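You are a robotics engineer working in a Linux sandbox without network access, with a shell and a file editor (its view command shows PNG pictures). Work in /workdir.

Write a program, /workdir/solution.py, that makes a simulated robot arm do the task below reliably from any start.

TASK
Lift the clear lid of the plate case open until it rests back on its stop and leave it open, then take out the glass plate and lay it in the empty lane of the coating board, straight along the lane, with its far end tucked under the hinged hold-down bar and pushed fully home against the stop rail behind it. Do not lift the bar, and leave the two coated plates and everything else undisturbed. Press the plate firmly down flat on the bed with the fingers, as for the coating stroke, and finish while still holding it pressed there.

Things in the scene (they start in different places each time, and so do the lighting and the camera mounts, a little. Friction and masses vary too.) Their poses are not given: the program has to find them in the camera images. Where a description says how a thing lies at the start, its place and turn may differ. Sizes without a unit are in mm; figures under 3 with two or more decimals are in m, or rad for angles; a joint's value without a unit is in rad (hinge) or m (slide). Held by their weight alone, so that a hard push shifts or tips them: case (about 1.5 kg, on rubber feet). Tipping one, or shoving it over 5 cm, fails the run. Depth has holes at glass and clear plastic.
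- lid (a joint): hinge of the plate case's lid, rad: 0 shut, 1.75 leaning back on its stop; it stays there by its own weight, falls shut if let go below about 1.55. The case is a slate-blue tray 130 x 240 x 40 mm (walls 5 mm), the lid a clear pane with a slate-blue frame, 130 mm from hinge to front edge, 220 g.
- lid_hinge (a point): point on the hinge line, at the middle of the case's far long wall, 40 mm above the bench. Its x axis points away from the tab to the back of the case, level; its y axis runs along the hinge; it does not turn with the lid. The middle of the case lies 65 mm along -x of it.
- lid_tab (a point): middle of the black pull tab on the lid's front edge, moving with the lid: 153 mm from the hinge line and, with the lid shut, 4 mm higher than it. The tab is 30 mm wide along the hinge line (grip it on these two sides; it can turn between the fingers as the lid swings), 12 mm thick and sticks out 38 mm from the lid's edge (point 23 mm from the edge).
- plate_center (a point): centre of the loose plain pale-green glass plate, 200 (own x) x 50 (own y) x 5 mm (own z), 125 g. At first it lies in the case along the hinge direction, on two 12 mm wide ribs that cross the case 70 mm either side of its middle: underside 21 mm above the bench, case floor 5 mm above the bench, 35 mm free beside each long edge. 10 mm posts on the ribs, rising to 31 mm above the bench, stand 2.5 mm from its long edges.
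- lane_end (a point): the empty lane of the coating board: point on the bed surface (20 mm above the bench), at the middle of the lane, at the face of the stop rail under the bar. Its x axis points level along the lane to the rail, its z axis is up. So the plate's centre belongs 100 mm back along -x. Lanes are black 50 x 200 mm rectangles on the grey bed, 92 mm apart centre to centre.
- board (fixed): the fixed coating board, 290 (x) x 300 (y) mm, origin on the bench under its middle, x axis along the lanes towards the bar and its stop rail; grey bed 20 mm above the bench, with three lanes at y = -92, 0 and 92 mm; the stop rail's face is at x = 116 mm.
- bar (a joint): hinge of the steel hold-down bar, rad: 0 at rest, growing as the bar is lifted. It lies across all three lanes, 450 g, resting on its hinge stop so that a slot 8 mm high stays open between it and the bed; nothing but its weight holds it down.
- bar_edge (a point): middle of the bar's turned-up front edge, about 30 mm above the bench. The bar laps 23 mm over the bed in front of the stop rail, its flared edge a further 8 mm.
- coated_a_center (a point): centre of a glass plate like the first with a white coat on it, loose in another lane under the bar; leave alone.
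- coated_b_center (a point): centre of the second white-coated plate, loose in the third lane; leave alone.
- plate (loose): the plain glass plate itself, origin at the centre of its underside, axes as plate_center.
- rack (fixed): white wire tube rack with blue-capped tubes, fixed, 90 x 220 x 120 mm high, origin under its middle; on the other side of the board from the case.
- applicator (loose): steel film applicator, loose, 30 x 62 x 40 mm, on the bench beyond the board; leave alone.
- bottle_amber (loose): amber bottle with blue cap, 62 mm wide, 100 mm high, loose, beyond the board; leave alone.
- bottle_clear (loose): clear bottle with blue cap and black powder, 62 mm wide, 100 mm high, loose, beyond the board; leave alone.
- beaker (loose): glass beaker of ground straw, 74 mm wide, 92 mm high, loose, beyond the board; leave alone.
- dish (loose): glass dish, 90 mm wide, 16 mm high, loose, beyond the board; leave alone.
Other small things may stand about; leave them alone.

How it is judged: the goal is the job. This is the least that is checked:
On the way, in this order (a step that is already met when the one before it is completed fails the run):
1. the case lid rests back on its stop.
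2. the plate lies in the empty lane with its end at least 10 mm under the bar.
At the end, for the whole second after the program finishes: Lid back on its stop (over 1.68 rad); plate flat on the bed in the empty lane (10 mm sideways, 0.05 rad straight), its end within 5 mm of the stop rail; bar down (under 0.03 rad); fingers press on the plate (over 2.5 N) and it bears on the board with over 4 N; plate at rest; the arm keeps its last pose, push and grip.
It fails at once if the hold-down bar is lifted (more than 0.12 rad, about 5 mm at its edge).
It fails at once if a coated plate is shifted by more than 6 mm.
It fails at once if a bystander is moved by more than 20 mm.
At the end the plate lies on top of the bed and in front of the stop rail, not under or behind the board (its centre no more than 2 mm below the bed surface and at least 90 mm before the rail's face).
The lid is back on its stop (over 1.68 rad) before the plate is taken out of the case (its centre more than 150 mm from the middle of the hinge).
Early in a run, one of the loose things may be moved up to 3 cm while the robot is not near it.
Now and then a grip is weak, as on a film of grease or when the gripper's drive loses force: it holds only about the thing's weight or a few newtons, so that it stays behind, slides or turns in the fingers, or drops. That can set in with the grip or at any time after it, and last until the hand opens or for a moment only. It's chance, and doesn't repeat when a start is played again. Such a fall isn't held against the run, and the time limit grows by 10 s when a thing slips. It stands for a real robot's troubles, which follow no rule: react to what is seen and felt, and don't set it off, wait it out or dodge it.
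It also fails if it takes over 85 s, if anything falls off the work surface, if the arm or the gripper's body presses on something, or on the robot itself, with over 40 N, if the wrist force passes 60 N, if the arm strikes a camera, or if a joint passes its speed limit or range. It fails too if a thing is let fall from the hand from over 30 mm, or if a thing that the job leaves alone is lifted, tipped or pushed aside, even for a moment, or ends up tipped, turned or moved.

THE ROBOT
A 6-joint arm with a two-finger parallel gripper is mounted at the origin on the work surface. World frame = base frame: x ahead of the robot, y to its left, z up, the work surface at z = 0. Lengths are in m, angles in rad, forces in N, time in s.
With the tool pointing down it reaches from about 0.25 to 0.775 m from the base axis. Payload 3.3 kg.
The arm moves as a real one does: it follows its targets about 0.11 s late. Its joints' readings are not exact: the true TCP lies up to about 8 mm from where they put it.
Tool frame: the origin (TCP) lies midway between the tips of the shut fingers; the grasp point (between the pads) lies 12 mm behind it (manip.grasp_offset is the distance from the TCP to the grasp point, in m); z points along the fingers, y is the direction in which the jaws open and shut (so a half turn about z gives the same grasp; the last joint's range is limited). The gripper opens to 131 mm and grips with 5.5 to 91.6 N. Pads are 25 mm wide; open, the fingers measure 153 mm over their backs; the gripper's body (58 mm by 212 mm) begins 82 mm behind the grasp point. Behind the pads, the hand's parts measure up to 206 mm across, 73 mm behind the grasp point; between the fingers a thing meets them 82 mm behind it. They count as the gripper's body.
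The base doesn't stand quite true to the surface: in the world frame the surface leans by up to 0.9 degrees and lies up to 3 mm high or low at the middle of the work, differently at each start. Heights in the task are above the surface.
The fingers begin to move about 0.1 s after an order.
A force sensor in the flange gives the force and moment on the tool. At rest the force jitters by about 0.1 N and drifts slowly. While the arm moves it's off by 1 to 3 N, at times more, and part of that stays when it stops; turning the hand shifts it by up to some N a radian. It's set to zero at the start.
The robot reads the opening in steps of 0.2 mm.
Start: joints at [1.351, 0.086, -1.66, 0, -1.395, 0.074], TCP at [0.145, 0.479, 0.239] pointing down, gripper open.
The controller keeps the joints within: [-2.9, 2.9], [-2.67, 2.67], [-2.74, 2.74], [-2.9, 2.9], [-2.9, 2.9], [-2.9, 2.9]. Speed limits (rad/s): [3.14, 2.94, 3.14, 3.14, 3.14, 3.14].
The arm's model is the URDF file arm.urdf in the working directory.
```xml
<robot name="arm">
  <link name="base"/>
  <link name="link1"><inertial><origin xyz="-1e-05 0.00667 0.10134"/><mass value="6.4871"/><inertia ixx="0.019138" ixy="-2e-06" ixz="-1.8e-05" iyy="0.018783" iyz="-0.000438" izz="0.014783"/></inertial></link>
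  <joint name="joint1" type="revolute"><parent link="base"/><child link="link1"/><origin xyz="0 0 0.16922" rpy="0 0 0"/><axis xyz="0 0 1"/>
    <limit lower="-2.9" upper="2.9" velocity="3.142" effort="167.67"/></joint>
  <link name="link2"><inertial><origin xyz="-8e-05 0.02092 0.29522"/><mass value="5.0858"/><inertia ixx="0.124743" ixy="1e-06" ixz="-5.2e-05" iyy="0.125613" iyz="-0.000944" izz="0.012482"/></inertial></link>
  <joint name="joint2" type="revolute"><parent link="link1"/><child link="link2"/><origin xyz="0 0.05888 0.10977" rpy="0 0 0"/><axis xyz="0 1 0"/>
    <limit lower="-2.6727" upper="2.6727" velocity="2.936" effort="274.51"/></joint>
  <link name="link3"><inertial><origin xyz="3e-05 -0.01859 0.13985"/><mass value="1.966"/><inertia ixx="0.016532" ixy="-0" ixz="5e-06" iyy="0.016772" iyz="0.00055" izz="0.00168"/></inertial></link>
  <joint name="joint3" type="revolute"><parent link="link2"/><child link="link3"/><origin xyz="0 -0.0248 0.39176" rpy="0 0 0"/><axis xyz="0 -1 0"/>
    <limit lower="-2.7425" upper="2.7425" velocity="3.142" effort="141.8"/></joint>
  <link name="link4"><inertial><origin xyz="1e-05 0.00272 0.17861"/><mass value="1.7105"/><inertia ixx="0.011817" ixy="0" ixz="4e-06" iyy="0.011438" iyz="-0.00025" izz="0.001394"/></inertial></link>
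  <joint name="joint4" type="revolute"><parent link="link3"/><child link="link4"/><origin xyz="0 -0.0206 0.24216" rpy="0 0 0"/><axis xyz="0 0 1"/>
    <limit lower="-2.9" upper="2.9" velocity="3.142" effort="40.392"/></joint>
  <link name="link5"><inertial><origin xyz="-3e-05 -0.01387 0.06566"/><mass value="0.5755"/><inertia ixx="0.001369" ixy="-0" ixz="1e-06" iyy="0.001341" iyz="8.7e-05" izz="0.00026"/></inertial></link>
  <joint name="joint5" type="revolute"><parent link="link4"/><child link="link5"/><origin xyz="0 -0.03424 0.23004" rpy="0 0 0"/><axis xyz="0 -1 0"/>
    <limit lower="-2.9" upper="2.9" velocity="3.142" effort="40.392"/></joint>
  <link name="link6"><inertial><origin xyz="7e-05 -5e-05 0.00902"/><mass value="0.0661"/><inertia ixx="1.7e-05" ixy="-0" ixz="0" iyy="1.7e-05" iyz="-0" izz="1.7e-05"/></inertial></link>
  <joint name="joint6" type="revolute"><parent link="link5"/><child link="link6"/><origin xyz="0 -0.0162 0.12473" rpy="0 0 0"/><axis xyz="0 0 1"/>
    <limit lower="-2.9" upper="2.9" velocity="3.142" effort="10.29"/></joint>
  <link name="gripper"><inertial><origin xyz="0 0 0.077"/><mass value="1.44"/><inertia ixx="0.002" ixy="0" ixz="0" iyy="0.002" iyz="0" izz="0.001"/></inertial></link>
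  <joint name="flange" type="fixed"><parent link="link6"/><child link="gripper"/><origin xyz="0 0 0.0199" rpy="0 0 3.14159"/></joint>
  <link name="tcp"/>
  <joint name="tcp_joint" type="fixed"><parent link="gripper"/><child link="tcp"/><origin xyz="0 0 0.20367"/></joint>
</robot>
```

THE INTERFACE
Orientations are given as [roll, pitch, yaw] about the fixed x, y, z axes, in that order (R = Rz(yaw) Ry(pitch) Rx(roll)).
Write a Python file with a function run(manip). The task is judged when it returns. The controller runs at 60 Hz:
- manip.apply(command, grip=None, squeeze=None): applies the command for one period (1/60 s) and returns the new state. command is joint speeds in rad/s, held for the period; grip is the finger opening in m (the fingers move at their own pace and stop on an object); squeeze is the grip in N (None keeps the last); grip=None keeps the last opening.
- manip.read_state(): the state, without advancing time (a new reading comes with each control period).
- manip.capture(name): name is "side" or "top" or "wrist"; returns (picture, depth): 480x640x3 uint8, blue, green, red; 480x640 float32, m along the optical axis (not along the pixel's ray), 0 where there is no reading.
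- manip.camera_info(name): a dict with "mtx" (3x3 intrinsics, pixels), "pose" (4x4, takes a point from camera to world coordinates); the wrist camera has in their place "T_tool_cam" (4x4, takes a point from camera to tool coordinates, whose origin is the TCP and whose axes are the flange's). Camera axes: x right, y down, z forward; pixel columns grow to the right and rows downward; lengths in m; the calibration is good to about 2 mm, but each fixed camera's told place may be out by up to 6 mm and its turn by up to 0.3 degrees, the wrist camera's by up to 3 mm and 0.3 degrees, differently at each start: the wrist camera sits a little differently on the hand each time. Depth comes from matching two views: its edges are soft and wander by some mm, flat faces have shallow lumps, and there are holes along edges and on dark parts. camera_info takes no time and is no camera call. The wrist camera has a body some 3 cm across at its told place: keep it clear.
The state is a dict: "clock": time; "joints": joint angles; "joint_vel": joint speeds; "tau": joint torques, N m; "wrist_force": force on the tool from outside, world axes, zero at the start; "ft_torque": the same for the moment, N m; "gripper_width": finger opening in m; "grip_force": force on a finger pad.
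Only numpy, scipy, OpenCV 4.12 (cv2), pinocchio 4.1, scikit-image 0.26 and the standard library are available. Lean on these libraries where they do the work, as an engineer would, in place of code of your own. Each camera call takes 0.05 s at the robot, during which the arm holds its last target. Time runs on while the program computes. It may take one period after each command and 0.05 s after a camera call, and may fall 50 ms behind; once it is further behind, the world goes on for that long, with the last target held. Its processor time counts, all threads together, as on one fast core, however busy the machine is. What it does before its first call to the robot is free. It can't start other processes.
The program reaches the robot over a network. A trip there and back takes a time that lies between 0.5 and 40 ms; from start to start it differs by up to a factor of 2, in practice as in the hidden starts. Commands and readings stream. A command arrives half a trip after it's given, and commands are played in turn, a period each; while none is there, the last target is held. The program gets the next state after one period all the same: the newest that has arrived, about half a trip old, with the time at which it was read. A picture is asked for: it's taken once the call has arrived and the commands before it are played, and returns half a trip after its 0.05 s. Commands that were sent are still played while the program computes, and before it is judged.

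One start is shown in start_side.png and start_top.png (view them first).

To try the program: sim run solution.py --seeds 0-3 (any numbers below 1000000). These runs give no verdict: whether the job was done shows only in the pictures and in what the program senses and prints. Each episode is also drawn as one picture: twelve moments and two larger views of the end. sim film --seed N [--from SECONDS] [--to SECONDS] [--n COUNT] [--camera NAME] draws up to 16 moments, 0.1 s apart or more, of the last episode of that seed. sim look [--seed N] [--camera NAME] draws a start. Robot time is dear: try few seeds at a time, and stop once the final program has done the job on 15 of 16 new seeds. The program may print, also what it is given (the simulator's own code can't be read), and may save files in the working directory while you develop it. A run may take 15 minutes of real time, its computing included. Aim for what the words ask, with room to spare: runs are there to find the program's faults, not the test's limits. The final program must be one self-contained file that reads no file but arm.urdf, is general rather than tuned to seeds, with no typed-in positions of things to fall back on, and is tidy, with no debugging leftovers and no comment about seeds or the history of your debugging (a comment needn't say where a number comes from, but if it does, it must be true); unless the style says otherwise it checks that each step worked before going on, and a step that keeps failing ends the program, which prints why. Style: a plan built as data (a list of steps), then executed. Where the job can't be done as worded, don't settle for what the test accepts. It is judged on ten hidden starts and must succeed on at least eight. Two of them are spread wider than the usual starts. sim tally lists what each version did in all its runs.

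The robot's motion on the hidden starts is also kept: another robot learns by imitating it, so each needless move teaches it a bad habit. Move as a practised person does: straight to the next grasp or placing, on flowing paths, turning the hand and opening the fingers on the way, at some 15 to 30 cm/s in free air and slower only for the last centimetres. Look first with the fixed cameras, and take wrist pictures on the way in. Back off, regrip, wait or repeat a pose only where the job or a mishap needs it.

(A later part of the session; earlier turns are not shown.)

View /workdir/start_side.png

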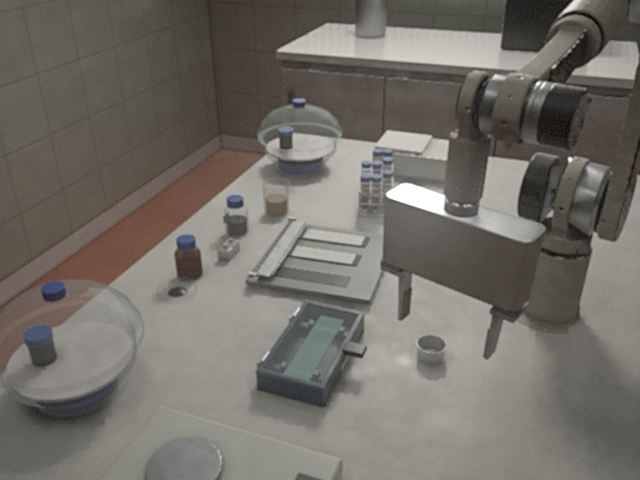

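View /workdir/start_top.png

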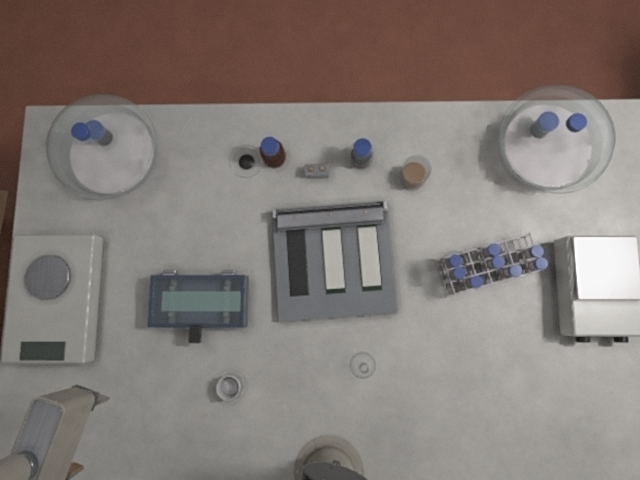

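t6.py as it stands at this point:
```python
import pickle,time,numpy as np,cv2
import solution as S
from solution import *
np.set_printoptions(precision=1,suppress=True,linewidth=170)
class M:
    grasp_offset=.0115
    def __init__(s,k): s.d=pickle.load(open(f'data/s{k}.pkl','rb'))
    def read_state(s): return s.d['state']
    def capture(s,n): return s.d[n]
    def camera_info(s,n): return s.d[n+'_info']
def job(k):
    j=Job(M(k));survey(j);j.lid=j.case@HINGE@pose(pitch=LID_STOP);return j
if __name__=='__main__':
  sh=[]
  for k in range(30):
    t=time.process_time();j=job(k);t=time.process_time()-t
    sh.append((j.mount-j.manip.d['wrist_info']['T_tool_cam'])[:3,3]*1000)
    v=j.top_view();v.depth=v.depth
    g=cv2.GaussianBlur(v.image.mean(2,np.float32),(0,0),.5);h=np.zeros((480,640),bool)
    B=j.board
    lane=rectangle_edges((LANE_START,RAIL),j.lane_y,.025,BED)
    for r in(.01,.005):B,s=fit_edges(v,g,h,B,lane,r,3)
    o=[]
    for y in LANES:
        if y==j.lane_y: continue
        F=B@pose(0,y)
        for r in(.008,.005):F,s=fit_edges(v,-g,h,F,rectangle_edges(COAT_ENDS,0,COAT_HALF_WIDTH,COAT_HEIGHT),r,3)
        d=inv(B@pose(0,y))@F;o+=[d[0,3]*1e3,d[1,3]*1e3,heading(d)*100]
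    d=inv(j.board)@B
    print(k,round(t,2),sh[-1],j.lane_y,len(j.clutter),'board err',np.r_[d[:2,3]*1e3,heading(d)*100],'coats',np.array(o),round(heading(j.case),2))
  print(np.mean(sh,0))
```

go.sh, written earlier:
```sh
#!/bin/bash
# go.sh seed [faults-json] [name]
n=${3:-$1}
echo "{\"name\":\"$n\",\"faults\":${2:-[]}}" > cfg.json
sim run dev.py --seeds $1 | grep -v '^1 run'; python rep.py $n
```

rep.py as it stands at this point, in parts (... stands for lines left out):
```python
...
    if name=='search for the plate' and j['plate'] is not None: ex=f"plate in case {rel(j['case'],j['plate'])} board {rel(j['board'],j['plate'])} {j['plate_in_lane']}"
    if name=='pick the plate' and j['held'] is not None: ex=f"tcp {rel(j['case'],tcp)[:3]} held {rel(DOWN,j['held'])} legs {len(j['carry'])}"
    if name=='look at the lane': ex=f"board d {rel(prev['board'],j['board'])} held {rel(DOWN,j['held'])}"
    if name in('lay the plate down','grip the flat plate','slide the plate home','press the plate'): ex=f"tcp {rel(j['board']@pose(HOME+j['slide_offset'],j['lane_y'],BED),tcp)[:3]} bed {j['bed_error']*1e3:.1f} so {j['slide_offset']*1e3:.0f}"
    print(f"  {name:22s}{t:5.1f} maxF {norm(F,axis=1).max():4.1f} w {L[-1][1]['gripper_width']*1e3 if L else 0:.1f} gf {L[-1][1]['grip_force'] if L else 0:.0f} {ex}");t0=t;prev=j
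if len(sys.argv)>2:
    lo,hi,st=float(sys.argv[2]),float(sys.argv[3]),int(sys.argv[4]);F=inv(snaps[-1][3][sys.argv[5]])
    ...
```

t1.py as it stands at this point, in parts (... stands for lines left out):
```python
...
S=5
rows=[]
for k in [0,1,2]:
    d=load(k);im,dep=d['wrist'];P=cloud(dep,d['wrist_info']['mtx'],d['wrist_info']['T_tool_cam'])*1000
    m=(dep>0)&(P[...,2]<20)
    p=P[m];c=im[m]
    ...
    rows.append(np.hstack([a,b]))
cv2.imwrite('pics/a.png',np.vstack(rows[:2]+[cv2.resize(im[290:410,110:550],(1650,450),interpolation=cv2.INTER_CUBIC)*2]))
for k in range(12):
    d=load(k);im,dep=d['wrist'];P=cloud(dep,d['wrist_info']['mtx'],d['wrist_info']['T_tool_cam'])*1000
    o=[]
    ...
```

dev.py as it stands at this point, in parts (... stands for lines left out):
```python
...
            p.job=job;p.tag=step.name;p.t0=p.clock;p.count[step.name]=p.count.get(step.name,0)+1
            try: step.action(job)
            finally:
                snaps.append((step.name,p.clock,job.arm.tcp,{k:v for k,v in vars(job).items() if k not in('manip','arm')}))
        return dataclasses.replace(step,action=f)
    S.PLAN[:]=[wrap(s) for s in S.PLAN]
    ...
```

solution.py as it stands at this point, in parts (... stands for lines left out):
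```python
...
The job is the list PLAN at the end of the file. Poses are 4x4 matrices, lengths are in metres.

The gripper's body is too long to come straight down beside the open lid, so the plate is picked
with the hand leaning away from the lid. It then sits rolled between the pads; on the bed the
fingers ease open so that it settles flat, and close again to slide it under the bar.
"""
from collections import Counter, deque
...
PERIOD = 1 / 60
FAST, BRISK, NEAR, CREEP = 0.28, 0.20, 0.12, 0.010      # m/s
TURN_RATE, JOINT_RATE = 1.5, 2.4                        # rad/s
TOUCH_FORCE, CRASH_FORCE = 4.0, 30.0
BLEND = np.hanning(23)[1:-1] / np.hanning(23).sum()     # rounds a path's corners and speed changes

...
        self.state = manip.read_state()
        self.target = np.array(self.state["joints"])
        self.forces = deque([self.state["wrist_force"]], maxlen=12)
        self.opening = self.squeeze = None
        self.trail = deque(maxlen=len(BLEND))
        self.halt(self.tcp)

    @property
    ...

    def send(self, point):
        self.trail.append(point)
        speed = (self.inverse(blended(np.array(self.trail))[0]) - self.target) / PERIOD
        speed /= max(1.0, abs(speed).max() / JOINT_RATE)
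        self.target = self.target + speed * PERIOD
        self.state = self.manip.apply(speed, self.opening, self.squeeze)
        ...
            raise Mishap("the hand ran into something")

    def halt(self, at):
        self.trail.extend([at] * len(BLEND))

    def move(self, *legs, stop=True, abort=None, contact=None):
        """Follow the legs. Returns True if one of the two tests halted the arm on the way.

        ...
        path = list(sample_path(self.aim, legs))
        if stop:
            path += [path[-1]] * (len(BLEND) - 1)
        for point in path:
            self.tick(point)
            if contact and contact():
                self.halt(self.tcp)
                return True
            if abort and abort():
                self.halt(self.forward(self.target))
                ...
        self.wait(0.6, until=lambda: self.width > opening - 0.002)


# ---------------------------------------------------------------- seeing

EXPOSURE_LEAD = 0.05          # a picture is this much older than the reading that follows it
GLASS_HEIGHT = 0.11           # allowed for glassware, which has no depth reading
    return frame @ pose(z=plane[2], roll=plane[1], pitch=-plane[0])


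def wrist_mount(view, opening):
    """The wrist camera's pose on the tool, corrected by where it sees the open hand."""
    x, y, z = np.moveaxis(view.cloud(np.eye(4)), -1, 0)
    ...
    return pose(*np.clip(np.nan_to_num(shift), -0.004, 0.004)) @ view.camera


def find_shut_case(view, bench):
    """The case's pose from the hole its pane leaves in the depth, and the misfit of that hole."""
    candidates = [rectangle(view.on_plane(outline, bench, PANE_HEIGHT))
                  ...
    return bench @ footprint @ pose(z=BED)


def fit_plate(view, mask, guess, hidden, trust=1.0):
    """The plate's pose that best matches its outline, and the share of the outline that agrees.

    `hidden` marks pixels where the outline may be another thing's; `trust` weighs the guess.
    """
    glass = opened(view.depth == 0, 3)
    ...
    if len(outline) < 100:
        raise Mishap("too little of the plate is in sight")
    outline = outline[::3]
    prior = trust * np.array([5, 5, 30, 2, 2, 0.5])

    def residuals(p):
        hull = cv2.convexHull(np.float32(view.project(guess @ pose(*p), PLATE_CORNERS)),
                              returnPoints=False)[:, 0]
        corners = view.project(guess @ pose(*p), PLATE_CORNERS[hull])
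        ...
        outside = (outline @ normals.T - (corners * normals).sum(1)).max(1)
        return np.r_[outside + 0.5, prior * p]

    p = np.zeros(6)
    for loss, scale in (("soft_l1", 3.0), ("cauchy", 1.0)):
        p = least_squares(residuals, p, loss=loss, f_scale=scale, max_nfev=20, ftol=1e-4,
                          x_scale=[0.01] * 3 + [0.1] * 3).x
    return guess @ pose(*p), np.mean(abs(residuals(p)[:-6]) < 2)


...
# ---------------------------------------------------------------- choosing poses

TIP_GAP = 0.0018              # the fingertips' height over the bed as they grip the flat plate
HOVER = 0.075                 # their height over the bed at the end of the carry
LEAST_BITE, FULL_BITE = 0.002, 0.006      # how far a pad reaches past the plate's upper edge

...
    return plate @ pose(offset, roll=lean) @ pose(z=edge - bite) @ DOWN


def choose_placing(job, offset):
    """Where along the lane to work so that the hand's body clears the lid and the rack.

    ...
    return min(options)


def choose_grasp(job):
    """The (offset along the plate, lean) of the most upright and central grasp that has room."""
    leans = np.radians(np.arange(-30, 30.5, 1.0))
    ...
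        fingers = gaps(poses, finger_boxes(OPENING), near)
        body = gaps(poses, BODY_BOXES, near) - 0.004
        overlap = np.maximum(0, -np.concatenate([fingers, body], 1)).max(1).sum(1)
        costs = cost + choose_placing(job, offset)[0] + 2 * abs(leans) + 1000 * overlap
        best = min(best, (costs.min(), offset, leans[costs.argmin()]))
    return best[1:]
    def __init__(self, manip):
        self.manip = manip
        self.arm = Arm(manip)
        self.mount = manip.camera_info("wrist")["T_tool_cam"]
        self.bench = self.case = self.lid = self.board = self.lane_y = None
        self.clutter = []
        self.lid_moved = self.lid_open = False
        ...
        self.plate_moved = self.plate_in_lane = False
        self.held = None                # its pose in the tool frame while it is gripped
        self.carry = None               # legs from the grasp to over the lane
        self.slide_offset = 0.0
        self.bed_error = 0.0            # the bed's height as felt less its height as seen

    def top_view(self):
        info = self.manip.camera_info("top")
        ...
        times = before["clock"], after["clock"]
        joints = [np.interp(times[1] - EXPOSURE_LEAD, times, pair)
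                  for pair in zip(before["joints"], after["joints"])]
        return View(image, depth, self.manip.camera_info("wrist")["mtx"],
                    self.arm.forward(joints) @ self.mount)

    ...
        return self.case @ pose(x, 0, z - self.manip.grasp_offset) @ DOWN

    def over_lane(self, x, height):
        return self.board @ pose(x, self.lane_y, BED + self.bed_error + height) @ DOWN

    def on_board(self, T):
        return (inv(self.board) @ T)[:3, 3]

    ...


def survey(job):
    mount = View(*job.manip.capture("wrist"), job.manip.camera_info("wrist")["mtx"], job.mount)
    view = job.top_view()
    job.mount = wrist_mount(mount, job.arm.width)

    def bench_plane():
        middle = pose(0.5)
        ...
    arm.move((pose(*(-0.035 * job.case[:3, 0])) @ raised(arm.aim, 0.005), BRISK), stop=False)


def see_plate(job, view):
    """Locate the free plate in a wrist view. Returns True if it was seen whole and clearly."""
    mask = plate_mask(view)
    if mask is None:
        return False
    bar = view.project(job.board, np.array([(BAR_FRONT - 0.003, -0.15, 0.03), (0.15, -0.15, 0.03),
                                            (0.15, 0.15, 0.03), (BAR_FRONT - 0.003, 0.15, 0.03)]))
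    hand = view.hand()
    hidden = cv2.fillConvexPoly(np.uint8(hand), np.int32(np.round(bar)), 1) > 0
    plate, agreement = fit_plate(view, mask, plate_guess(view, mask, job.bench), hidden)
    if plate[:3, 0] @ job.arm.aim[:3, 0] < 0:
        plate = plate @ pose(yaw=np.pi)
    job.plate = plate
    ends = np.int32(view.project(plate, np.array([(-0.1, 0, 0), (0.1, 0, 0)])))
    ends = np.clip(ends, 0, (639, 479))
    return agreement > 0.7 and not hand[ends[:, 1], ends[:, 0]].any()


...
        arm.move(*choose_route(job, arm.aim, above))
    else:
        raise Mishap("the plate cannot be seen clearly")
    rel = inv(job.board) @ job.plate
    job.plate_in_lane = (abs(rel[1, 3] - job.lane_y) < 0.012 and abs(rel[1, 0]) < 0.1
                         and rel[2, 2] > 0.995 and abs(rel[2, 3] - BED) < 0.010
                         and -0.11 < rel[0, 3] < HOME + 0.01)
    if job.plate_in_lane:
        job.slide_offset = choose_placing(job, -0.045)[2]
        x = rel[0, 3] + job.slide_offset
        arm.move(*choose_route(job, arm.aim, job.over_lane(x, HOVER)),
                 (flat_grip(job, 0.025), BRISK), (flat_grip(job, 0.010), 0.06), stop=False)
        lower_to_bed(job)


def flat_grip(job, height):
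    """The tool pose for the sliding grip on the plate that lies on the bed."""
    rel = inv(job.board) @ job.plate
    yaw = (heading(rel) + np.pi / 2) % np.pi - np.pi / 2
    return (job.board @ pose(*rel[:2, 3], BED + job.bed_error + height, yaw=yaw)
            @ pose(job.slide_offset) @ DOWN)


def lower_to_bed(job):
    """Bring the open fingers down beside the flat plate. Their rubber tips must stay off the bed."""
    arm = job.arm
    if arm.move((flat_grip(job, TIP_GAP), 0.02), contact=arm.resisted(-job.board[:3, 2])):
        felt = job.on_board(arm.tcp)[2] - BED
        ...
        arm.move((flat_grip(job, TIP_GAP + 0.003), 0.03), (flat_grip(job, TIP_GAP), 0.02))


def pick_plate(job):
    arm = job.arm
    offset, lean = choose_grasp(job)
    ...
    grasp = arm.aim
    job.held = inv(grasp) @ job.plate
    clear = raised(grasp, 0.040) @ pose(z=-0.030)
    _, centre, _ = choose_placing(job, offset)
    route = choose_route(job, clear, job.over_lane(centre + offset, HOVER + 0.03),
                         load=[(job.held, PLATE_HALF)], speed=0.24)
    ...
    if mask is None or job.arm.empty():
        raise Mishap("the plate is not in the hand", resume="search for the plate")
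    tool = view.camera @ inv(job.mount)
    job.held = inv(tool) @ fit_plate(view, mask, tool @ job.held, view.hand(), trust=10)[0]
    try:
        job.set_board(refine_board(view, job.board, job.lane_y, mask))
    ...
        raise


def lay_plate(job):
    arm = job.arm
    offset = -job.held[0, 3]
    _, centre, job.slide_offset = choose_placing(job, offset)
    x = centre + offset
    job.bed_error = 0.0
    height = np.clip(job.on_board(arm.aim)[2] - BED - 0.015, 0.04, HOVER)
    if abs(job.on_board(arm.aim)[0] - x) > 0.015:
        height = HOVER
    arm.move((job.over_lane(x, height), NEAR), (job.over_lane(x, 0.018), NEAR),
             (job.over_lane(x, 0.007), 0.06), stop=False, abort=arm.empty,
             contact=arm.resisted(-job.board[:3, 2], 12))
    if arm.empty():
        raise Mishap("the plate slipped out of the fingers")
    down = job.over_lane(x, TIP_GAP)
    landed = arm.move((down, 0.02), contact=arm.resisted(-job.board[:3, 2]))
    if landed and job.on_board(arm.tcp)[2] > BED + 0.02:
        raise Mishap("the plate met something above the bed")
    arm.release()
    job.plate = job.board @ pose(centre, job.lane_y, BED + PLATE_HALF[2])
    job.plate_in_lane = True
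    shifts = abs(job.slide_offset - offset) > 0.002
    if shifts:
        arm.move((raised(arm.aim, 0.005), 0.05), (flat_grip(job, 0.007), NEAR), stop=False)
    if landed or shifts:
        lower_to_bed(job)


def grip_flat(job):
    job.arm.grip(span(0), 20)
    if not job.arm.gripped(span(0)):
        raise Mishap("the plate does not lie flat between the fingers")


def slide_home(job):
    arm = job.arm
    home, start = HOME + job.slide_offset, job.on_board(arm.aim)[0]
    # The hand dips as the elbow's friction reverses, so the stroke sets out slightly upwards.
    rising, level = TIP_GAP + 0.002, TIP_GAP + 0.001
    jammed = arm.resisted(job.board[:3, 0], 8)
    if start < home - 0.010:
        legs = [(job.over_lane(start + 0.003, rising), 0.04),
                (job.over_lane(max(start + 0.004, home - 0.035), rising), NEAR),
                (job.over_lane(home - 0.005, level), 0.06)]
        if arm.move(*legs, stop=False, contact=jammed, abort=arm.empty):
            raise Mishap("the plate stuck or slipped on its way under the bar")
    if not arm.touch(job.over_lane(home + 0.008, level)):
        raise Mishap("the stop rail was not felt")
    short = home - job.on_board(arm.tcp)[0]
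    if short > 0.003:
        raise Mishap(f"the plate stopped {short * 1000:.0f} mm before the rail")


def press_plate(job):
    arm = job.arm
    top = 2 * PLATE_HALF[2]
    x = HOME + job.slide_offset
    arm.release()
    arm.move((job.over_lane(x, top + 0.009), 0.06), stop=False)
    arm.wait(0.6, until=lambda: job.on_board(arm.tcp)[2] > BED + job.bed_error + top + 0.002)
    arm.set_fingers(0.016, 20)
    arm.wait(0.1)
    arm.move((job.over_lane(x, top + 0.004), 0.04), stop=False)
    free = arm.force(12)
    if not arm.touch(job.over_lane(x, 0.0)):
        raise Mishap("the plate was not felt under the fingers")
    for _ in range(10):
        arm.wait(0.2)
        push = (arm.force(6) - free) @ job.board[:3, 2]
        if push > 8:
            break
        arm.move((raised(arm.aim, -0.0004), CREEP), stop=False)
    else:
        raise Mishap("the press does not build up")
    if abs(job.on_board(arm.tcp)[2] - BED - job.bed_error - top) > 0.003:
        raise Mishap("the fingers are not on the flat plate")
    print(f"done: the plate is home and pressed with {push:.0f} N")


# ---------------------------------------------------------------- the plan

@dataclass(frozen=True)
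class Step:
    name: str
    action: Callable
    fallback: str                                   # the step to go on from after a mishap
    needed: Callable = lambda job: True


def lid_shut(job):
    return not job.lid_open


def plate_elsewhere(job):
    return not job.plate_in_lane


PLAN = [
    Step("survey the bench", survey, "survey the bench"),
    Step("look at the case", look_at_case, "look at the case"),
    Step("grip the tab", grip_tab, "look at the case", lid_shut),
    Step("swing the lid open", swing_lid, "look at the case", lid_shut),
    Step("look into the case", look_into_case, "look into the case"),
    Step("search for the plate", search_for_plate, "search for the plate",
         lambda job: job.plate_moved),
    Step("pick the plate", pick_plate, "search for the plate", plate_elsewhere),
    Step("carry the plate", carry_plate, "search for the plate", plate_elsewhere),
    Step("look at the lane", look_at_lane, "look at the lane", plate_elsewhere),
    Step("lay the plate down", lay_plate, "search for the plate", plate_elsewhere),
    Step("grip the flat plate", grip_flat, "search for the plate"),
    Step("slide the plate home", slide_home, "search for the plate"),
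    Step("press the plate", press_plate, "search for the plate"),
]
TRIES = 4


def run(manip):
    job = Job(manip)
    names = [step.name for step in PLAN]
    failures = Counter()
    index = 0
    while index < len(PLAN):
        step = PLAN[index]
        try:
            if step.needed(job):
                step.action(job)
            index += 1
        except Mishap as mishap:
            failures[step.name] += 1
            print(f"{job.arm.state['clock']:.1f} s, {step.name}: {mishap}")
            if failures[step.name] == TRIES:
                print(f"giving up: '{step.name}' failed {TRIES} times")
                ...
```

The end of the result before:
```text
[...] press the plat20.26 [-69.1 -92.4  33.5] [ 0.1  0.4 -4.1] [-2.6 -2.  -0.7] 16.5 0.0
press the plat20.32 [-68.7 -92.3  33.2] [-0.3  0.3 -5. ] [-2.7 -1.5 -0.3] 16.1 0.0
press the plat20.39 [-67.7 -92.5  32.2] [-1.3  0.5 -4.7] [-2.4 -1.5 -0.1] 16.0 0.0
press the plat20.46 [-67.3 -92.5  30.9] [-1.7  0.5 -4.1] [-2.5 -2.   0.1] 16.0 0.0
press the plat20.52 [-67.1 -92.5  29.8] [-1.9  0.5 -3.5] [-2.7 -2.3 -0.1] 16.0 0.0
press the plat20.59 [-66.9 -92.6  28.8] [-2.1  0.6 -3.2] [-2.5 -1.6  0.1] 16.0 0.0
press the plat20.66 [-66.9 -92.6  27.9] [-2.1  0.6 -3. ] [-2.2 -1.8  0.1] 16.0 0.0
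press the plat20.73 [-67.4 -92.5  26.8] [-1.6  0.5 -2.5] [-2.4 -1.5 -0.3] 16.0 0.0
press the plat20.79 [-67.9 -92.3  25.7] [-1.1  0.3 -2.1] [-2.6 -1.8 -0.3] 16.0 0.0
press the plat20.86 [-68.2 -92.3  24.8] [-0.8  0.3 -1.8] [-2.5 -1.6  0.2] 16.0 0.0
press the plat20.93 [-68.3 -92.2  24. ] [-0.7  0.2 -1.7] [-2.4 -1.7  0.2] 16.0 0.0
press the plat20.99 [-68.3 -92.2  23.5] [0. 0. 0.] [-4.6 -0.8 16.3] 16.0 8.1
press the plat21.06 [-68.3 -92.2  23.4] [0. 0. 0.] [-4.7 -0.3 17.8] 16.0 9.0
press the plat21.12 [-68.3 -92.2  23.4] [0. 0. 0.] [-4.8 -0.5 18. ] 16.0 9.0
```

```bash
cd /workdir; python - <<'E'
s=open('solution.py').read()
def rep(a,b):
    global s
    assert s.count(a)==1,(s.count(a),a)
    s=s.replace(a,b)
def block(a,b,new):
    global s
    i=s.index(a);j=s.index(b,i);s=s[:i]+new+s[j:]
rep('''with the hand leaning away from the lid. It then sits rolled between the pads; on the bed the
fingers ease open so that it settles flat, and close again to slide it under the bar.''','''with the hand leaning away from the lid. It then sits rolled between the pads and settles flat when
it is let go on the bed. The fingertips press on it, stroke it under the bar up to the rail and stay.''')
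# --- arm: press channel
rep('''        self.opening = self.squeeze = None
''','''        self.opening = self.squeeze = None
        self.sink = 0.0                 # how far below its path the hand is sent
''')
rep('''        speed = (self.inverse(blended(np.array(self.trail))[0]) - self.target) / PERIOD
''','''        goal = raised(blended(np.array(self.trail))[0], -self.sink)
        speed = (self.inverse(goal) - self.target) / PERIOD
''')
rep('''        self.trail.extend([at] * len(BLEND))
''','''        self.trail.extend([at] * len(BLEND))
        self.sink = 0.0
''')
rep("def move(self, *legs, stop=True, abort=None, contact=None):","def move(self, *legs, stop=True, abort=None, contact=None, press=None):")
rep('''        for point in path:
            self.tick(point)
''','''        for point in path:
            if press:
                press.regulate()
            self.tick(point)
''')
rep("TOUCH_FORCE, CRASH_FORCE = 4.0, 30.0","TOUCH_FORCE, PRESS_FORCE, CRASH_FORCE = 4.0, 14.0, 36.0")
rep('''# ---------------------------------------------------------------- seeing
''','''class Press:
    """Sinks the hand until the fingertips land, then holds PRESS_FORCE on them."""

    GAIN = 0.00025                      # m/s per N

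    def __init__(self, arm):
        self.arm = arm
        self.free = arm.force(12)
        self.landing = None             # the tool's pose when the fingertips landed

    def load(self, periods=2):
        return self.arm.force(periods) - self.free

    def regulate(self):
        load = self.load()[2]
        if self.landing is not None:
            self.arm.sink += self.GAIN * (PRESS_FORCE - load) * PERIOD
        elif load < TOUCH_FORCE:
            self.arm.sink += CREEP * PERIOD
        else:
            self.landing = self.arm.tcp
            self.arm.sink -= 0.001      # the target's lead on the arm


# ---------------------------------------------------------------- seeing
''')
# --- calibration
block("def wrist_mount","def find_shut_case",'''def calibrate_wrist(view, opening):
    """The wrist camera's pose on the tool and its depth scale, from its view of the open hand."""
    x, y, z = np.moveaxis(view.cloud(np.eye(4)), -1, 0)
    pads, fronts = [], []
    for side in (-1, 1):
        outside = side * y - opening / 2
        pads.append(np.median(y[(abs(z + 0.022) < 0.014) & (abs(outside) < 0.01)
                                & (abs(x) < 0.008)]))
        fronts.append(np.median(x[(abs(z + 0.042) < 0.018) & (outside > 0.004)
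                                  & (abs(x) < 0.025)]))
    face = (abs(y) < 0.03) & (abs(z + 0.11) < 0.025)
    face &= abs(x - np.median(x[face])) < 0.001
    scale = opening / (pads[1] - pads[0])
    seen = np.array([np.mean(fronts), np.mean(pads), np.percentile(z[face], 99)])
    mount = view.camera.copy()
    mount[:3, 3] = (PAD_HALF, 0, BODY_FACE_END) - scale * (seen - view.camera[:3, 3])
    if not (abs(scale - 1) < 0.02 and norm(mount - view.camera) < 0.008):
        raise Mishap("the wrist camera does not show the hand as expected")
    return mount, scale


''')
rep('''    mount = View(*job.manip.capture("wrist"), job.manip.camera_info("wrist")["mtx"], job.mount)
    view = job.top_view()
    job.mount = wrist_mount(mount, job.arm.width)
''','''    info = job.manip.camera_info("wrist")
    hand = View(*job.manip.capture("wrist"), info["mtx"], info["T_tool_cam"])
    job.mount, job.depth_scale = calibrate_wrist(hand, job.arm.width)
    view = job.top_view()
''')
rep('''        self.mount = manip.camera_info("wrist")["T_tool_cam"]
''','''        self.mount = self.depth_scale = None            # of the wrist camera
''')
rep('''        return View(image, depth, self.manip.camera_info("wrist")["mtx"],''','''        return View(image, depth * self.depth_scale, self.manip.camera_info("wrist")["mtx"],''')
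rep('''        self.slide_offset = 0.0
        self.bed_error = 0.0            # the bed's height as felt less its height as seen
''','''        self.press = None
''')
rep("BED + self.bed_error + height) @ DOWN\n\n    def on_board","BED + height) @ DOWN\n\n    def on_board")
block("TIP_GAP = ","HOVER =",'''LAY_HEIGHT = 0.002            # the fingertips' height over the bed as they let the plate go
PLATE_TOP = 2 * PLATE_HALF[2]
PRESS_OPENING = 0.026
''')
rep("HOVER = 0.075                 # their height over the bed at the end of the carry","HOVER = 0.075                 # the fingertips' height over the bed at the end of the carry")
block("def choose_placing","def choose_grasp",'''def crowding(job, poses):
    """A cost for each pose that brings the hand's body close to the lid or the clutter."""
    room = gaps(poses, BODY_BOXES, job.clutter + placed(job.lid, LID_BOXES)).min((1, 2))
    return 3e4 * np.maximum(0, 0.010 - room) ** 2


def choose_laying(job, offset):
    """(cost, board x of the plate's centre) for laying down a plate held `offset` ahead of it."""
    centres = BAR_FRONT - PLATE_HALF[0] - 0.009 - np.arange(0, 0.095, 0.01)
    costs = crowding(job, [job.over_lane(x + offset, LAY_HEIGHT) for x in centres])
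    return min(zip(costs + 5 * (HOME - centres), centres))


def choose_stroke(job, centre):
    """(offset from the plate's centre, turn of the hand) with room to stroke the plate home."""
    here = job.on_board(job.arm.aim)[0] - centre
    options = []
    for offset, turn in product((-0.012, -0.04, -0.065, 0.03), (0, -0.5, 0.5, -1.0, 1.0)):
        poses = [job.over_lane(x + offset, PLATE_TOP) @ pose(yaw=turn)
                 for x in np.linspace(centre - 0.012, HOME + 0.008, 10)]
        effort = 5 * abs(offset) + 5 * abs(offset - here) + abs(turn)
        options.append((crowding(job, poses).max() + effort, offset, turn))
    return min(options)[1:]


''')
rep("choose_placing(job, offset)[0]","choose_laying(job, offset)[0]")
rep("_, centre, _ = choose_placing(job, offset)","_, centre = choose_laying(job, offset)")
block("    rel = inv(job.board) @ job.plate\n    job.plate_in_lane = (abs","def pick_plate",'''    rel = inv(job.board) @ job.plate
    flat = rel[2, 2] > 0.995 and abs(rel[2, 3] - BED - PLATE_HALF[2]) < 0.005
    tucked = rel[0, 3] + PLATE_HALF[0] > BAR_FRONT
    slack = 3 if tucked else 1          # lifting a plate from under the bar would lift the bar
    job.plate_in_lane = (flat and -0.11 < rel[0, 3] < HOME + 0.01
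                         and abs(rel[1, 3] - job.lane_y) < 0.007 * slack
                         and abs(rel[1, 0]) < 0.03 * slack)


''')
block("def lay_plate","# ---------------------------------------------------------------- the plan",'''def lay_plate(job):
    arm = job.arm
    offset = -job.held[0, 3]
    _, centre = choose_laying(job, offset)
    x = centre + offset
    here = job.on_board(arm.aim)
    height = HOVER if abs(here[0] - x) > 0.015 else min(here[2] - BED - 0.015, HOVER)
    down = -job.board[:3, 2]
    struck = arm.move((job.over_lane(x, height), NEAR), (job.over_lane(x, 0.016), NEAR),
                      (job.over_lane(x, 0.007), 0.06), stop=False, abort=arm.empty,
                      contact=arm.resisted(down, 12))
    if arm.empty():
        raise Mishap("the plate slipped out of the fingers")
    if not struck:
        struck = arm.move((job.over_lane(x, LAY_HEIGHT), 0.02), stop=False,
                          contact=arm.resisted(down))
        arm.wait(0.15)
    arm.release()
    if struck and job.on_board(arm.tcp)[2] > BED + 0.007:
        raise Mishap("the plate came down askew")
    job.plate = job.board @ pose(centre, job.lane_y, BED + PLATE_HALF[2])
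    job.plate_in_lane = True


def set_fingertips(job):
    """Bring the fingertips over the lying plate, see how it lies, and land them on it."""
    arm = job.arm
    centre = job.on_board(job.plate)[0]
    offset, turn = choose_stroke(job, centre)
    hand = pose(yaw=turn)
    over = job.over_lane(centre + offset - 0.008, PLATE_TOP + 0.008) @ hand
    here = job.on_board(arm.aim)
    if here[2] > BED + HOVER:
        arm.set_fingers(PRESS_OPENING, 30)
        legs = choose_route(job, arm.aim, raised(over, HOVER)) + [(raised(over, 0.02), BRISK)]
        arm.move(*legs, (over, 0.06), stop=False)
    else:
        aside = turn or abs(here[0] - centre - offset) > 0.03
        clear = raised(arm.aim, 0.011)
        if crowding(job, [pin.SE3.Interpolate(pin.SE3(clear), pin.SE3(over), share).homogeneous
                          for share in np.linspace(0, 1, 9)]).max() > 1:
            legs = [(raised(arm.aim, HOVER), NEAR), (raised(over, HOVER - 0.011), NEAR)]
        else:
            legs = [(clear, 0.06)] if aside else [(raised(arm.aim, 0.006), 0.06)]
        arm.move(*legs, (over, NEAR if aside else 0.06), stop=False)
        if not arm.wait(0.8, until=lambda: job.on_board(arm.tcp)[2] > BED + PLATE_TOP + 0.002):
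            raise Mishap("the hand did not rise over the plate")
        arm.set_fingers(PRESS_OPENING, 30)
        arm.wait(0.08)

    view = job.wrist_view()
    rel = inv(job.board) @ see_flat_plate(job, view)
    if abs(rel[1, 3] - job.lane_y) > 0.022 or abs(rel[1, 0]) > 0.1:
        raise Mishap("the plate does not lie in the lane")
    job.plate = job.board @ rel

    # Landing on the way forwards lets the joints' friction reverse before the tips bear down.
    def along(x, height):
        return job.board @ pose(x, rel[1, 3], BED + PLATE_TOP + height) @ DOWN @ hand

    x = job.on_board(over)[0]
    arm.move((along(x + 0.005, 0.003), 0.04), stop=False)
    job.press = Press(arm)
    for _ in range(45):
        x = job.on_board(arm.aim)[0]
        arm.move((along(x + 0.015 * PERIOD, 0.003), 0.016), stop=False, press=job.press)
        if job.press.landing is not None:
            break
    else:
        arm.halt(arm.tcp)
        raise Mishap("the plate was not felt under the fingers")
    if abs(job.on_board(job.press.landing)[2] - BED - PLATE_TOP) > 0.003:
        arm.halt(arm.tcp)
        raise Mishap("the fingers are not on the flat plate")


def see_flat_plate(job, view):
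    """The pose of the plate that lies on the bed, from as much of it as is in view."""
    mask = plate_mask(view)
    if mask is None:
        raise Mishap("the plate is not under the hand")
    flat = job.board @ pose(*job.on_board(job.plate)[:2], BED + PLATE_HALF[2])
    return fit_plate(view, mask, flat, hidden_in(job, view), firm=(0, 0, 1, 1, 1, 0))[0]


def stroke_home(job):
    arm, press = job.arm, job.press
    plate = inv(job.board) @ job.plate
    plate = pose(*plate[:3, 3], yaw=np.arcsin(plate[1, 0] * np.sign(plate[0, 0])))
    hand = inv(job.board) @ press.landing
    hand[:3, :3] = (inv(job.board) @ arm.aim)[:3, :3]
    hand[2, 3] = job.on_board(arm.aim)[2]

    def with_plate_at(x):
        return job.board @ pose(x, job.lane_y, plate[2, 3]) @ inv(plate) @ hand

    forwards = job.board[:3, 0]
    if plate[0, 3] < HOME - 0.012:
        arm.move((with_plate_at(HOME - 0.005), 0.06), stop=False, press=press)
    drag = press.load(12)

    def at_rail():
        rise = press.load() - drag
        return -rise @ forwards - 0.3 * max(0, rise[2]) > 3.5

    if not arm.move((with_plate_at(HOME + 0.012), CREEP), contact=at_rail, press=press):
        arm.halt(arm.tcp)
        raise Mishap("the stop rail was not felt")
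    short = (with_plate_at(HOME) - arm.tcp)[:3, 3] @ forwards
    if short > 0.004:
        raise Mishap(f"the plate stopped {short * 1000:.0f} mm before the rail")


def hold_pressed(job):
    arm, press = job.arm, job.press
    rel = inv(job.board) @ see_flat_plate(job, job.wrist_view())
    side, turn = rel[1, 3] - job.lane_y, np.arcsin(rel[1, 0])
    if abs(side) > 0.006 or abs(turn) > 0.03:
        raise Mishap("the plate is not straight in the lane")
    arm.wait(0.2)
    for _ in range(120):
        if 0.6 * PRESS_FORCE < press.load(12)[2] < 2 * PRESS_FORCE:
            print(f"done: the plate is home, {side * 1000:.1f} mm and {turn:.3f} rad off the lane's"
                  f" middle, pressed with {press.load(12)[2]:.0f} N")
            return
        arm.move((arm.aim, CREEP), stop=False, press=press)
    raise Mishap("the press does not settle")


''')
rep('''    if not arm.move((with_plate_at(HOME + 0.012), CREEP), contact=at_rail, press=press):
        arm.halt(arm.tcp)
        raise Mishap("the stop rail was not felt")
''','''    if not arm.move((with_plate_at(HOME + 0.012), CREEP), contact=at_rail, press=press):
        arm.halt(arm.tcp)
        raise Mishap("the stop rail was not felt")
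    job.plate = job.board @ pose(HOME, job.lane_y, plate[2, 3])
''')
rep('''    Step("grip the flat plate", grip_flat, "search for the plate"),
    Step("slide the plate home", slide_home, "search for the plate"),
    Step("press the plate", press_plate, "search for the plate"),
''','''    Step("set the fingertips on it", set_fingertips, "search for the plate"),
    Step("stroke it home", stroke_home, "search for the plate"),
    Step("hold it pressed", hold_pressed, "search for the plate"),
''')
block("    bar = view.project(job.board","    if plate[:3, 0] @ job.arm.aim",'''    plate, agreement = fit_plate(view, mask, plate_guess(view, mask, job.bench),
                                 hidden_in(job, view))
''')
rep("not hand[ends[:, 1], ends[:, 0]].any()","not view.hand()[ends[:, 1], ends[:, 0]].any()")
rep('''def see_plate(job, view):''','''def hidden_in(job, view):
    """The wrist pixels where the hand or the bar may hide the plate."""
    bar = [(x, y, 0.03) for x, y in product((BAR_FRONT - 0.004, 0.15), (-0.15, 0.15))]
    corners = np.int32(np.round(view.project(job.board, np.array(bar)[[0, 1, 3, 2]])))
    return cv2.fillConvexPoly(np.uint8(view.hand()), corners, 1) > 0


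def see_plate(job, view):''')
rep("def fit_plate(view, mask, guess, hidden, trust=1.0):","def fit_plate(view, mask, guess, hidden, firm=(0, 0, 0, 0, 0, 0)):")
rep("`hidden` marks pixels where the outline may be another thing's; `trust` weighs the guess.","`hidden` marks pixels where the outline may be another thing's; `firm` marks which of the\n    guess's x, y, z, roll, pitch and yaw are known already.")
rep("    prior = trust * np.array([5, 5, 30, 2, 2, 0.5])\n","    free = np.eye(6)[~np.array(firm, bool)]\n    prior = np.array([5, 5, 30, 2, 2, 0.5])\n")
rep("    def residuals(p):\n","    def residuals(change):\n        p = change @ free\n")
rep("    p = np.zeros(6)\n    for loss","    p = np.zeros(len(free))\n    for loss")
rep("x_scale=[0.01] * 3 + [0.1] * 3).x\n    return guess @ pose(*p),","x_scale=free @ np.repeat([0.01, 0.1], 3)).x\n    return guess @ pose(*p @ free),")
rep("view.hand(), trust=10)[0]","view.hand(), firm=(0, 0, 1, 0, 0, 1))[0]")
open('solution.py','w').write(s)
s=open('rep.py').read()
i=s.index("    if name in('lay the plate down'");j=s.index("    print(f\"  {name")
s=s[:i]+'''    if name=='survey the bench': ex=f"scale {j['depth_scale']:.4f} lane {j['lane_y']}"
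    if name in('lay the plate down','set the fingertips on it','stroke it home','hold it pressed'):
        L0=j['board']@pose(HOME,j['lane_y'],BED)
        ex=f"tcp {rel(L0,tcp)[[0,1,2,5]]} plate {rel(L0,j['plate'])[[0,1,5]]} F {L0[:3,:3].T@F[-1]}"
        if name=='set the fingertips on it': off=rel(j['plate'],tcp)[0]
        if name=='stroke it home': ex+=f" late {rel(L0,tcp)[0]-off:.1f}"
'''+s[j:]
s=s.replace("name:22s","name:25s")
open('rep.py','w').write(s)
E
sed -i "s/not in('manip','arm')/not in('manip','arm','press')/" dev.py
OMP_NUM_THREADS=1 python -c "
from t6 import *
r=[]
for k in range(30):
    j=job(k);r.append([*(j.mount-j.manip.d['wrist_info']['T_tool_cam'])[:3,3]*1000,(j.depth_scale-1)*1000])
r=np.array(r);print(r.mean(0),r.std(0),r[:,3])"
./go.sh 9;  python rep.py 9 14.4 30 4 board | tail -n +14
```

```text
[-0.3  0.   0.2 -0.8] [1.3 1.2 1.1 3. ] [ 2.9 -2.  -3.8 -1.4 -2.8  1.5 -1.7 -2.6 -0.1  4.1 -2.6 -1.   1.2 -2.5 -0.7  3.   1.5 -5.  -6.3  0.4  2.9  0.4  4.2 -3.7 -1.7 -8.   2.2 -4.3 -0.5  1.1]
seed 9: ran (20.28 s, 0.23 s of it while the program computed)
  peaks (forces smoothed over 0.04 s; joint_speed as a share of its limit): {'wrist_N': 21.03, 'joint_speed': 0.46}
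  printed:
    done: the plate is home, -2.8 mm and -0.000 rad off the lane's middle, pressed with 16 N
seed 9 drawn, picture: /workdir/pics/film_35_9.png
  survey the bench           0.0 maxF  0.0 w 0.0 gf 0 scale 1.0033 lane -0.092
  look at the case           3.7 maxF  4.5 w 55.9 gf 0 case d [ 1.6  3.3 -0.7  0.2 -0.3  1.3]
  grip the tab               5.2 maxF  6.3 w 29.9 gf 7 
  swing the lid open         7.8 maxF  9.4 w 55.9 gf 0 
  look into the case         9.2 maxF  6.9 w 55.9 gf 0 case d [-3.2 -0. ] lid 0.2 plate [  0.1   3.4  23.6  -1.1  -0.4 -90. ]
  pick the plate            11.4 maxF 16.5 w 48.4 gf 15 tcp [ 2.2  3.8 14. ] held [  0.5   0.7   9.7 -16.9  -0.    0. ] legs 5
  carry the plate           13.7 maxF  6.9 w 48.4 gf 15 
  look at the lane          13.7 maxF  0.0 w 0.0 gf 0 board d [-4.6  4.9 -0.   0.2 -0.2  1.1] held [  0.2   0.2   9.8 -16.    0.2  -0.1]
  lay the plate down        14.8 maxF  4.5 w 54.3 gf 0 tcp [-99.5  -0.2   3.    0. ] plate [-100.    0.    0.] F [-2.5 -1.7  0.1]
  set the fingertips on it  16.5 maxF 12.8 w 26.0 gf 5 tcp [-112.2   -0.1    4.3  -57.3] plate [-100.    -0.5   -0.4] F [-7.6 -0.  10.3]
  stroke it home            18.7 maxF 21.2 w 26.0 gf 9 tcp [-12.1  -2.4   4.  -57.2] plate [ 0. -0.  0.] F [-12.6  -1.3  17. ] late 0.1
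  hold it pressed           19.0 maxF 24.6 w 26.0 gf 8 tcp [-12.   -2.4   4.  -57.2] plate [ 0. -0.  0.] F [-15.1  -1.   15.3]
lay the plate 14.48 [-84.2 -92.3  30.6] [ 0.1  0.3 -4.3] [-2.4 -1.7 -2. ] 48.4 15.0
lay the plate 14.55 [-84.2 -92.2  27.6] [ 0.   0.2 -2.9] [-2.1 -1.5 -1.6] 48.4 15.0
lay the plate 14.62 [-84.  -92.2  25.8] [-0.2  0.2 -2.4] [-2.4 -2.1 -2. ] 48.4 15.0
lay the plate 14.68 [-83.7 -92.2  24.6] [-0.5  0.2 -2.1] [-2.8 -1.9 -1.6] 48.4 15.0
lay the plate 14.75 [-83.5 -92.2  23.7] [-0.6  0.2 -1.6] [-2.7 -2.  -1.3] 48.4 15.0
lay the plate 14.82 [-83.5 -92.2  23.1] [-0.7  0.2 -1.1] [-2.8 -1.6  0.1] 52.6 0.0
set the finger14.88 [-83.4 -92.3  22.9] [-0.7  0.3 -0.9] [-2.5 -1.7  0.1] 55.1 0.0
set the finger14.95 [-83.4 -92.3  22.8] [-0.8  0.3 -0.5] [-2.5 -1.8  0.1] 55.8 0.0
set the finger15.02 [-83.4 -92.3  22.8] [-0.8  0.2  0.8] [-2.7 -1.5  0.3] 55.9 0.0
set the finger15.08 [-83.4 -92.3  22.8] [-0.8  0.2  3.4] [-2.6 -1.6  0.1] 55.9 0.0
set the finger15.15 [-83.7 -92.2  23. ] [-0.8  0.2  6.4] [-1.5 -1.9 -0.2] 55.9 0.0
set the finger15.22 [-85.3 -91.8  24.5] [ 0.1 -0.2  7.2] [-2.7 -2.  -0.5] 55.9 0.0
set the finger15.28 [-86.  -91.6  27.4] [-0.6 -0.5  5.4] [-2.3 -1.7 -0.8] 55.9 0.0
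set the finger15.35 [-85.5 -91.7  30.4] [-3.  -0.3  2.6] [-2.6 -1.8 -0.4] 55.9 0.0
set the finger15.42 [-85.5 -91.7  32.2] [-4.9 -0.3  0.8] [-2.7 -1.8 -0.3] 55.9 0.0
set the finger15.48 [-87.2 -91.3  32.6] [-5.2 -0.7  0.4] [-3.1 -1.8  0.1] 55.9 0.0
set the finger15.55 [-89.6 -90.8  32.4] [-4.7 -1.3  0.6] [-3.2 -1.5 -0.7] 55.9 0.0
set the finger15.62 [-92.  -90.2  32.2] [-4.3 -1.8  0.8] [-3.6 -1.5  0.1] 55.9 0.0
set the finger15.68 [-94.2 -89.7  32.2] [-4.  -2.3  0.8] [-3.5 -1.  -0.3] 55.9 0.0
set the finger15.75 [-96.4 -89.4  32.2] [-3.8 -2.6  0.8] [-4.1 -1.3  0.3] 55.9 0.0
set the finger15.82 [-98.6 -89.3  32.2] [-3.3 -2.7  0.8] [-4.1 -1.6  0.5] 55.9 0.0
set the finger15.93 [-101.7  -89.2   32.3] [-1.5 -2.8  0.7] [-4.3 -0.9 -0.1] 41.5 0.0
set the finger16.00 [-102.8  -89.2   32.3] [-0.7 -2.9  0.3] [-4.8 -0.6  0.2] 30.2 0.0
set the finger16.07 [-103.3  -89.2   32.1] [ 0.6 -2.9 -0.6] [-4.7 -0.7  0.1] 27.0 0.0
set the finger16.13 [-102.9  -89.4   32. ] [ 1.6 -2.9 -2.6] [-4.6 -0.2 -0.5] 26.2 0.0
set the finger16.20 [-101.9  -89.8   31.5] [ 2.2 -2.6 -4. ] [-4.6 -0.7  0.6] 26.0 0.0
set the finger16.27 [-101.5  -90.2   29.3] [ 3.2 -2.3 -3.2] [-4.7 -0.5  0.2] 26.0 0.0
set the finger16.33 [-100.8  -90.7   26.9] [ 3.5 -1.9 -1.7] [-4.8 -0.6 -0.3] 26.0 0.0
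set the finger16.40 [-99.2 -91.2  25.4] [ 3.  -1.3 -0.9] [-4.6 -0.6 -0. ] 26.0 0.0
set the finger16.47 [-97.6 -91.7  24.6] [ 2.4 -0.8 -0.8] [-4.5 -0.4 -0.3] 26.0 0.0
set the finger16.53 [-96.2 -92.1  24.3] [ 2.  -0.4  0. ] [-7.6 -0.  10.3] 26.0 5.4
stroke it home16.60 [-94.7 -92.4  24.4] [ 1.6 -0.1 -0.2] [-4.9 -0.6 -0.1] 26.0 0.2
stroke it home16.67 [-93.6 -92.7  24.4] [ 2.   0.2 -0.4] [-5.1 -0.6 -0. ] 26.0 0.1
stroke it home16.73 [-92.3 -93.   24.4] [ 3.2  0.5 -0.6] [-6.5 -0.2  2.5] 26.0 1.4
stroke it home16.80 [-90.  -93.5  24.4] [ 4.3  1.1 -0.8] [-6.3 -0.4  3. ] 26.0 1.5
stroke it home16.87 [-86.6 -94.3  24.4] [ 4.8  1.9 -1. ] [-6.3 -0.8  4.8] 26.0 2.6
stroke it home16.93 [-82.2 -94.8  24.4] [ 4.3  2.4 -1.1] [-6.1 -1.1  6.5] 26.0 3.6
stroke it home17.00 [-78.  -94.9  24.3] [ 4.1  2.5 -1.2] [-7.3 -0.9  8.2] 26.0 4.5
stroke it home17.07 [-74.  -94.9  24.3] [ 4.1  2.6 -1.3] [-7.5 -0.6  9.9] 26.0 5.1
stroke it home17.13 [-69.9 -94.9  24.3] [ 4.   2.6 -1.3] [-6.9 -0.9 10.6] 26.0 5.3
stroke it home17.20 [-65.9 -94.9  24.3] [ 3.9  2.7 -1.4] [-7.5 -0.4 10.7] 26.0 5.5
stroke it home17.27 [-61.9 -94.8  24.3] [ 3.9  2.7 -1.4] [-7.4 -0.4 10.7] 26.0 5.6
stroke it home17.33 [-57.9 -94.8  24.3] [ 3.9  2.7 -1.4] [-7.4 -0.7 10.9] 26.0 5.7
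stroke it home17.40 [-53.9 -94.8  24.2] [ 3.9  2.7 -1.5] [-7.1 -0.5 11.5] 26.0 5.8
stroke it home17.47 [-50.  -94.8  24.2] [ 3.9  2.7 -1.5] [-7.2 -0.4 12. ] 26.0 5.9
stroke it home17.53 [-46.  -94.7  24.2] [ 3.8  2.8 -1.5] [-7.3 -1.1 11.4] 26.0 5.9
stroke it home17.60 [-42.  -94.7  24.2] [ 3.8  2.8 -1.5] [-7.7 -0.9 11.8] 26.0 5.9
stroke it home17.67 [-38.  -94.7  24.2] [ 3.8  2.8 -1.5] [-7.6 -0.8 11.9] 26.0 6.0
stroke it home17.73 [-34.1 -94.7  24.2] [ 3.8  2.8 -1.6] [-7.3 -0.6 12. ] 26.0 6.0
stroke it home17.80 [-30.1 -94.6  24.1] [ 3.8  2.8 -1.6] [-7.5 -0.5 11.6] 26.0 6.0
stroke it home17.87 [-26.1 -94.6  24.1] [ 3.8  2.9 -1.6] [-7.5 -0.5 11.3] 26.0 6.0
stroke it home17.93 [-22.1 -94.6  24.1] [ 3.8  2.9 -1.6] [-7.3 -0.5 12.3] 26.0 6.1
stroke it home18.00 [-18.2 -94.6  24.1] [ 3.8  2.9 -1.6] [-7.2 -0.9 11.9] 26.0 6.1
stroke it home18.07 [-14.2 -94.5  24.1] [ 3.8  2.9 -1.7] [-7.  -1.2 11.4] 26.0 6.1
stroke it home18.13 [-10.2 -94.5  24.1] [ 3.7  2.9 -1.7] [-7.9 -0.8 11.8] 26.0 6.1
stroke it home18.20 [ -6.3 -94.5  24.1] [ 2.9  2.9 -1.7] [-7.6 -0.5 12.2] 26.0 6.2
stroke it home18.27 [ -2.8 -94.5  24. ] [ 1.3  3.  -1.7] [-7.3 -0.9 13.4] 26.0 6.6
stroke it home18.33 [ -0.  -94.5  24. ] [-0.3  3.  -1.7] [-7.5 -0.6 13.9] 26.0 6.9
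stroke it home18.40 [  1.7 -94.5  24. ] [-1.3  3.  -1.7] [-7.4 -0.8 13.9] 26.0 7.0
stroke it home18.47 [  2.6 -94.5  24. ] [-1.6  3.  -1.7] [-7.7 -0.6 13.4] 26.0 6.8
stroke it home18.53 [  3.2 -94.5  24. ] [-1.5  2.9 -1.7] [-7.9 -0.8 12.7] 26.0 6.5
stroke it home18.60 [  3.8 -94.5  24. ] [-1.4  2.9 -1.7] [-7.3 -0.4 12.4] 26.0 6.4
stroke it home18.67 [  3.9 -94.4  24. ] [-0.9  2.9 -1.7] [-10.6  -1.3  14.8] 26.0 7.8
stroke it home18.73 [  3.9 -94.4  24. ] [-0.2  2.9 -1.6] [-12.6  -1.3  17. ] 26.0 8.7
hold it presse18.85 [  4.  -94.4  23.9] [-0. -0.  0.] [-15.2  -1.   15.4] 26.0 7.7
hold it presse18.92 [  4.  -94.4  24. ] [-0.1 -0.  -0. ] [-15.2  -1.   15.1] 26.0 7.8
hold it presse18.98 [  4.  -94.4  24. ] [-0.1 -0.   0. ] [-15.1  -1.   15.3] 26.0 7.8
```

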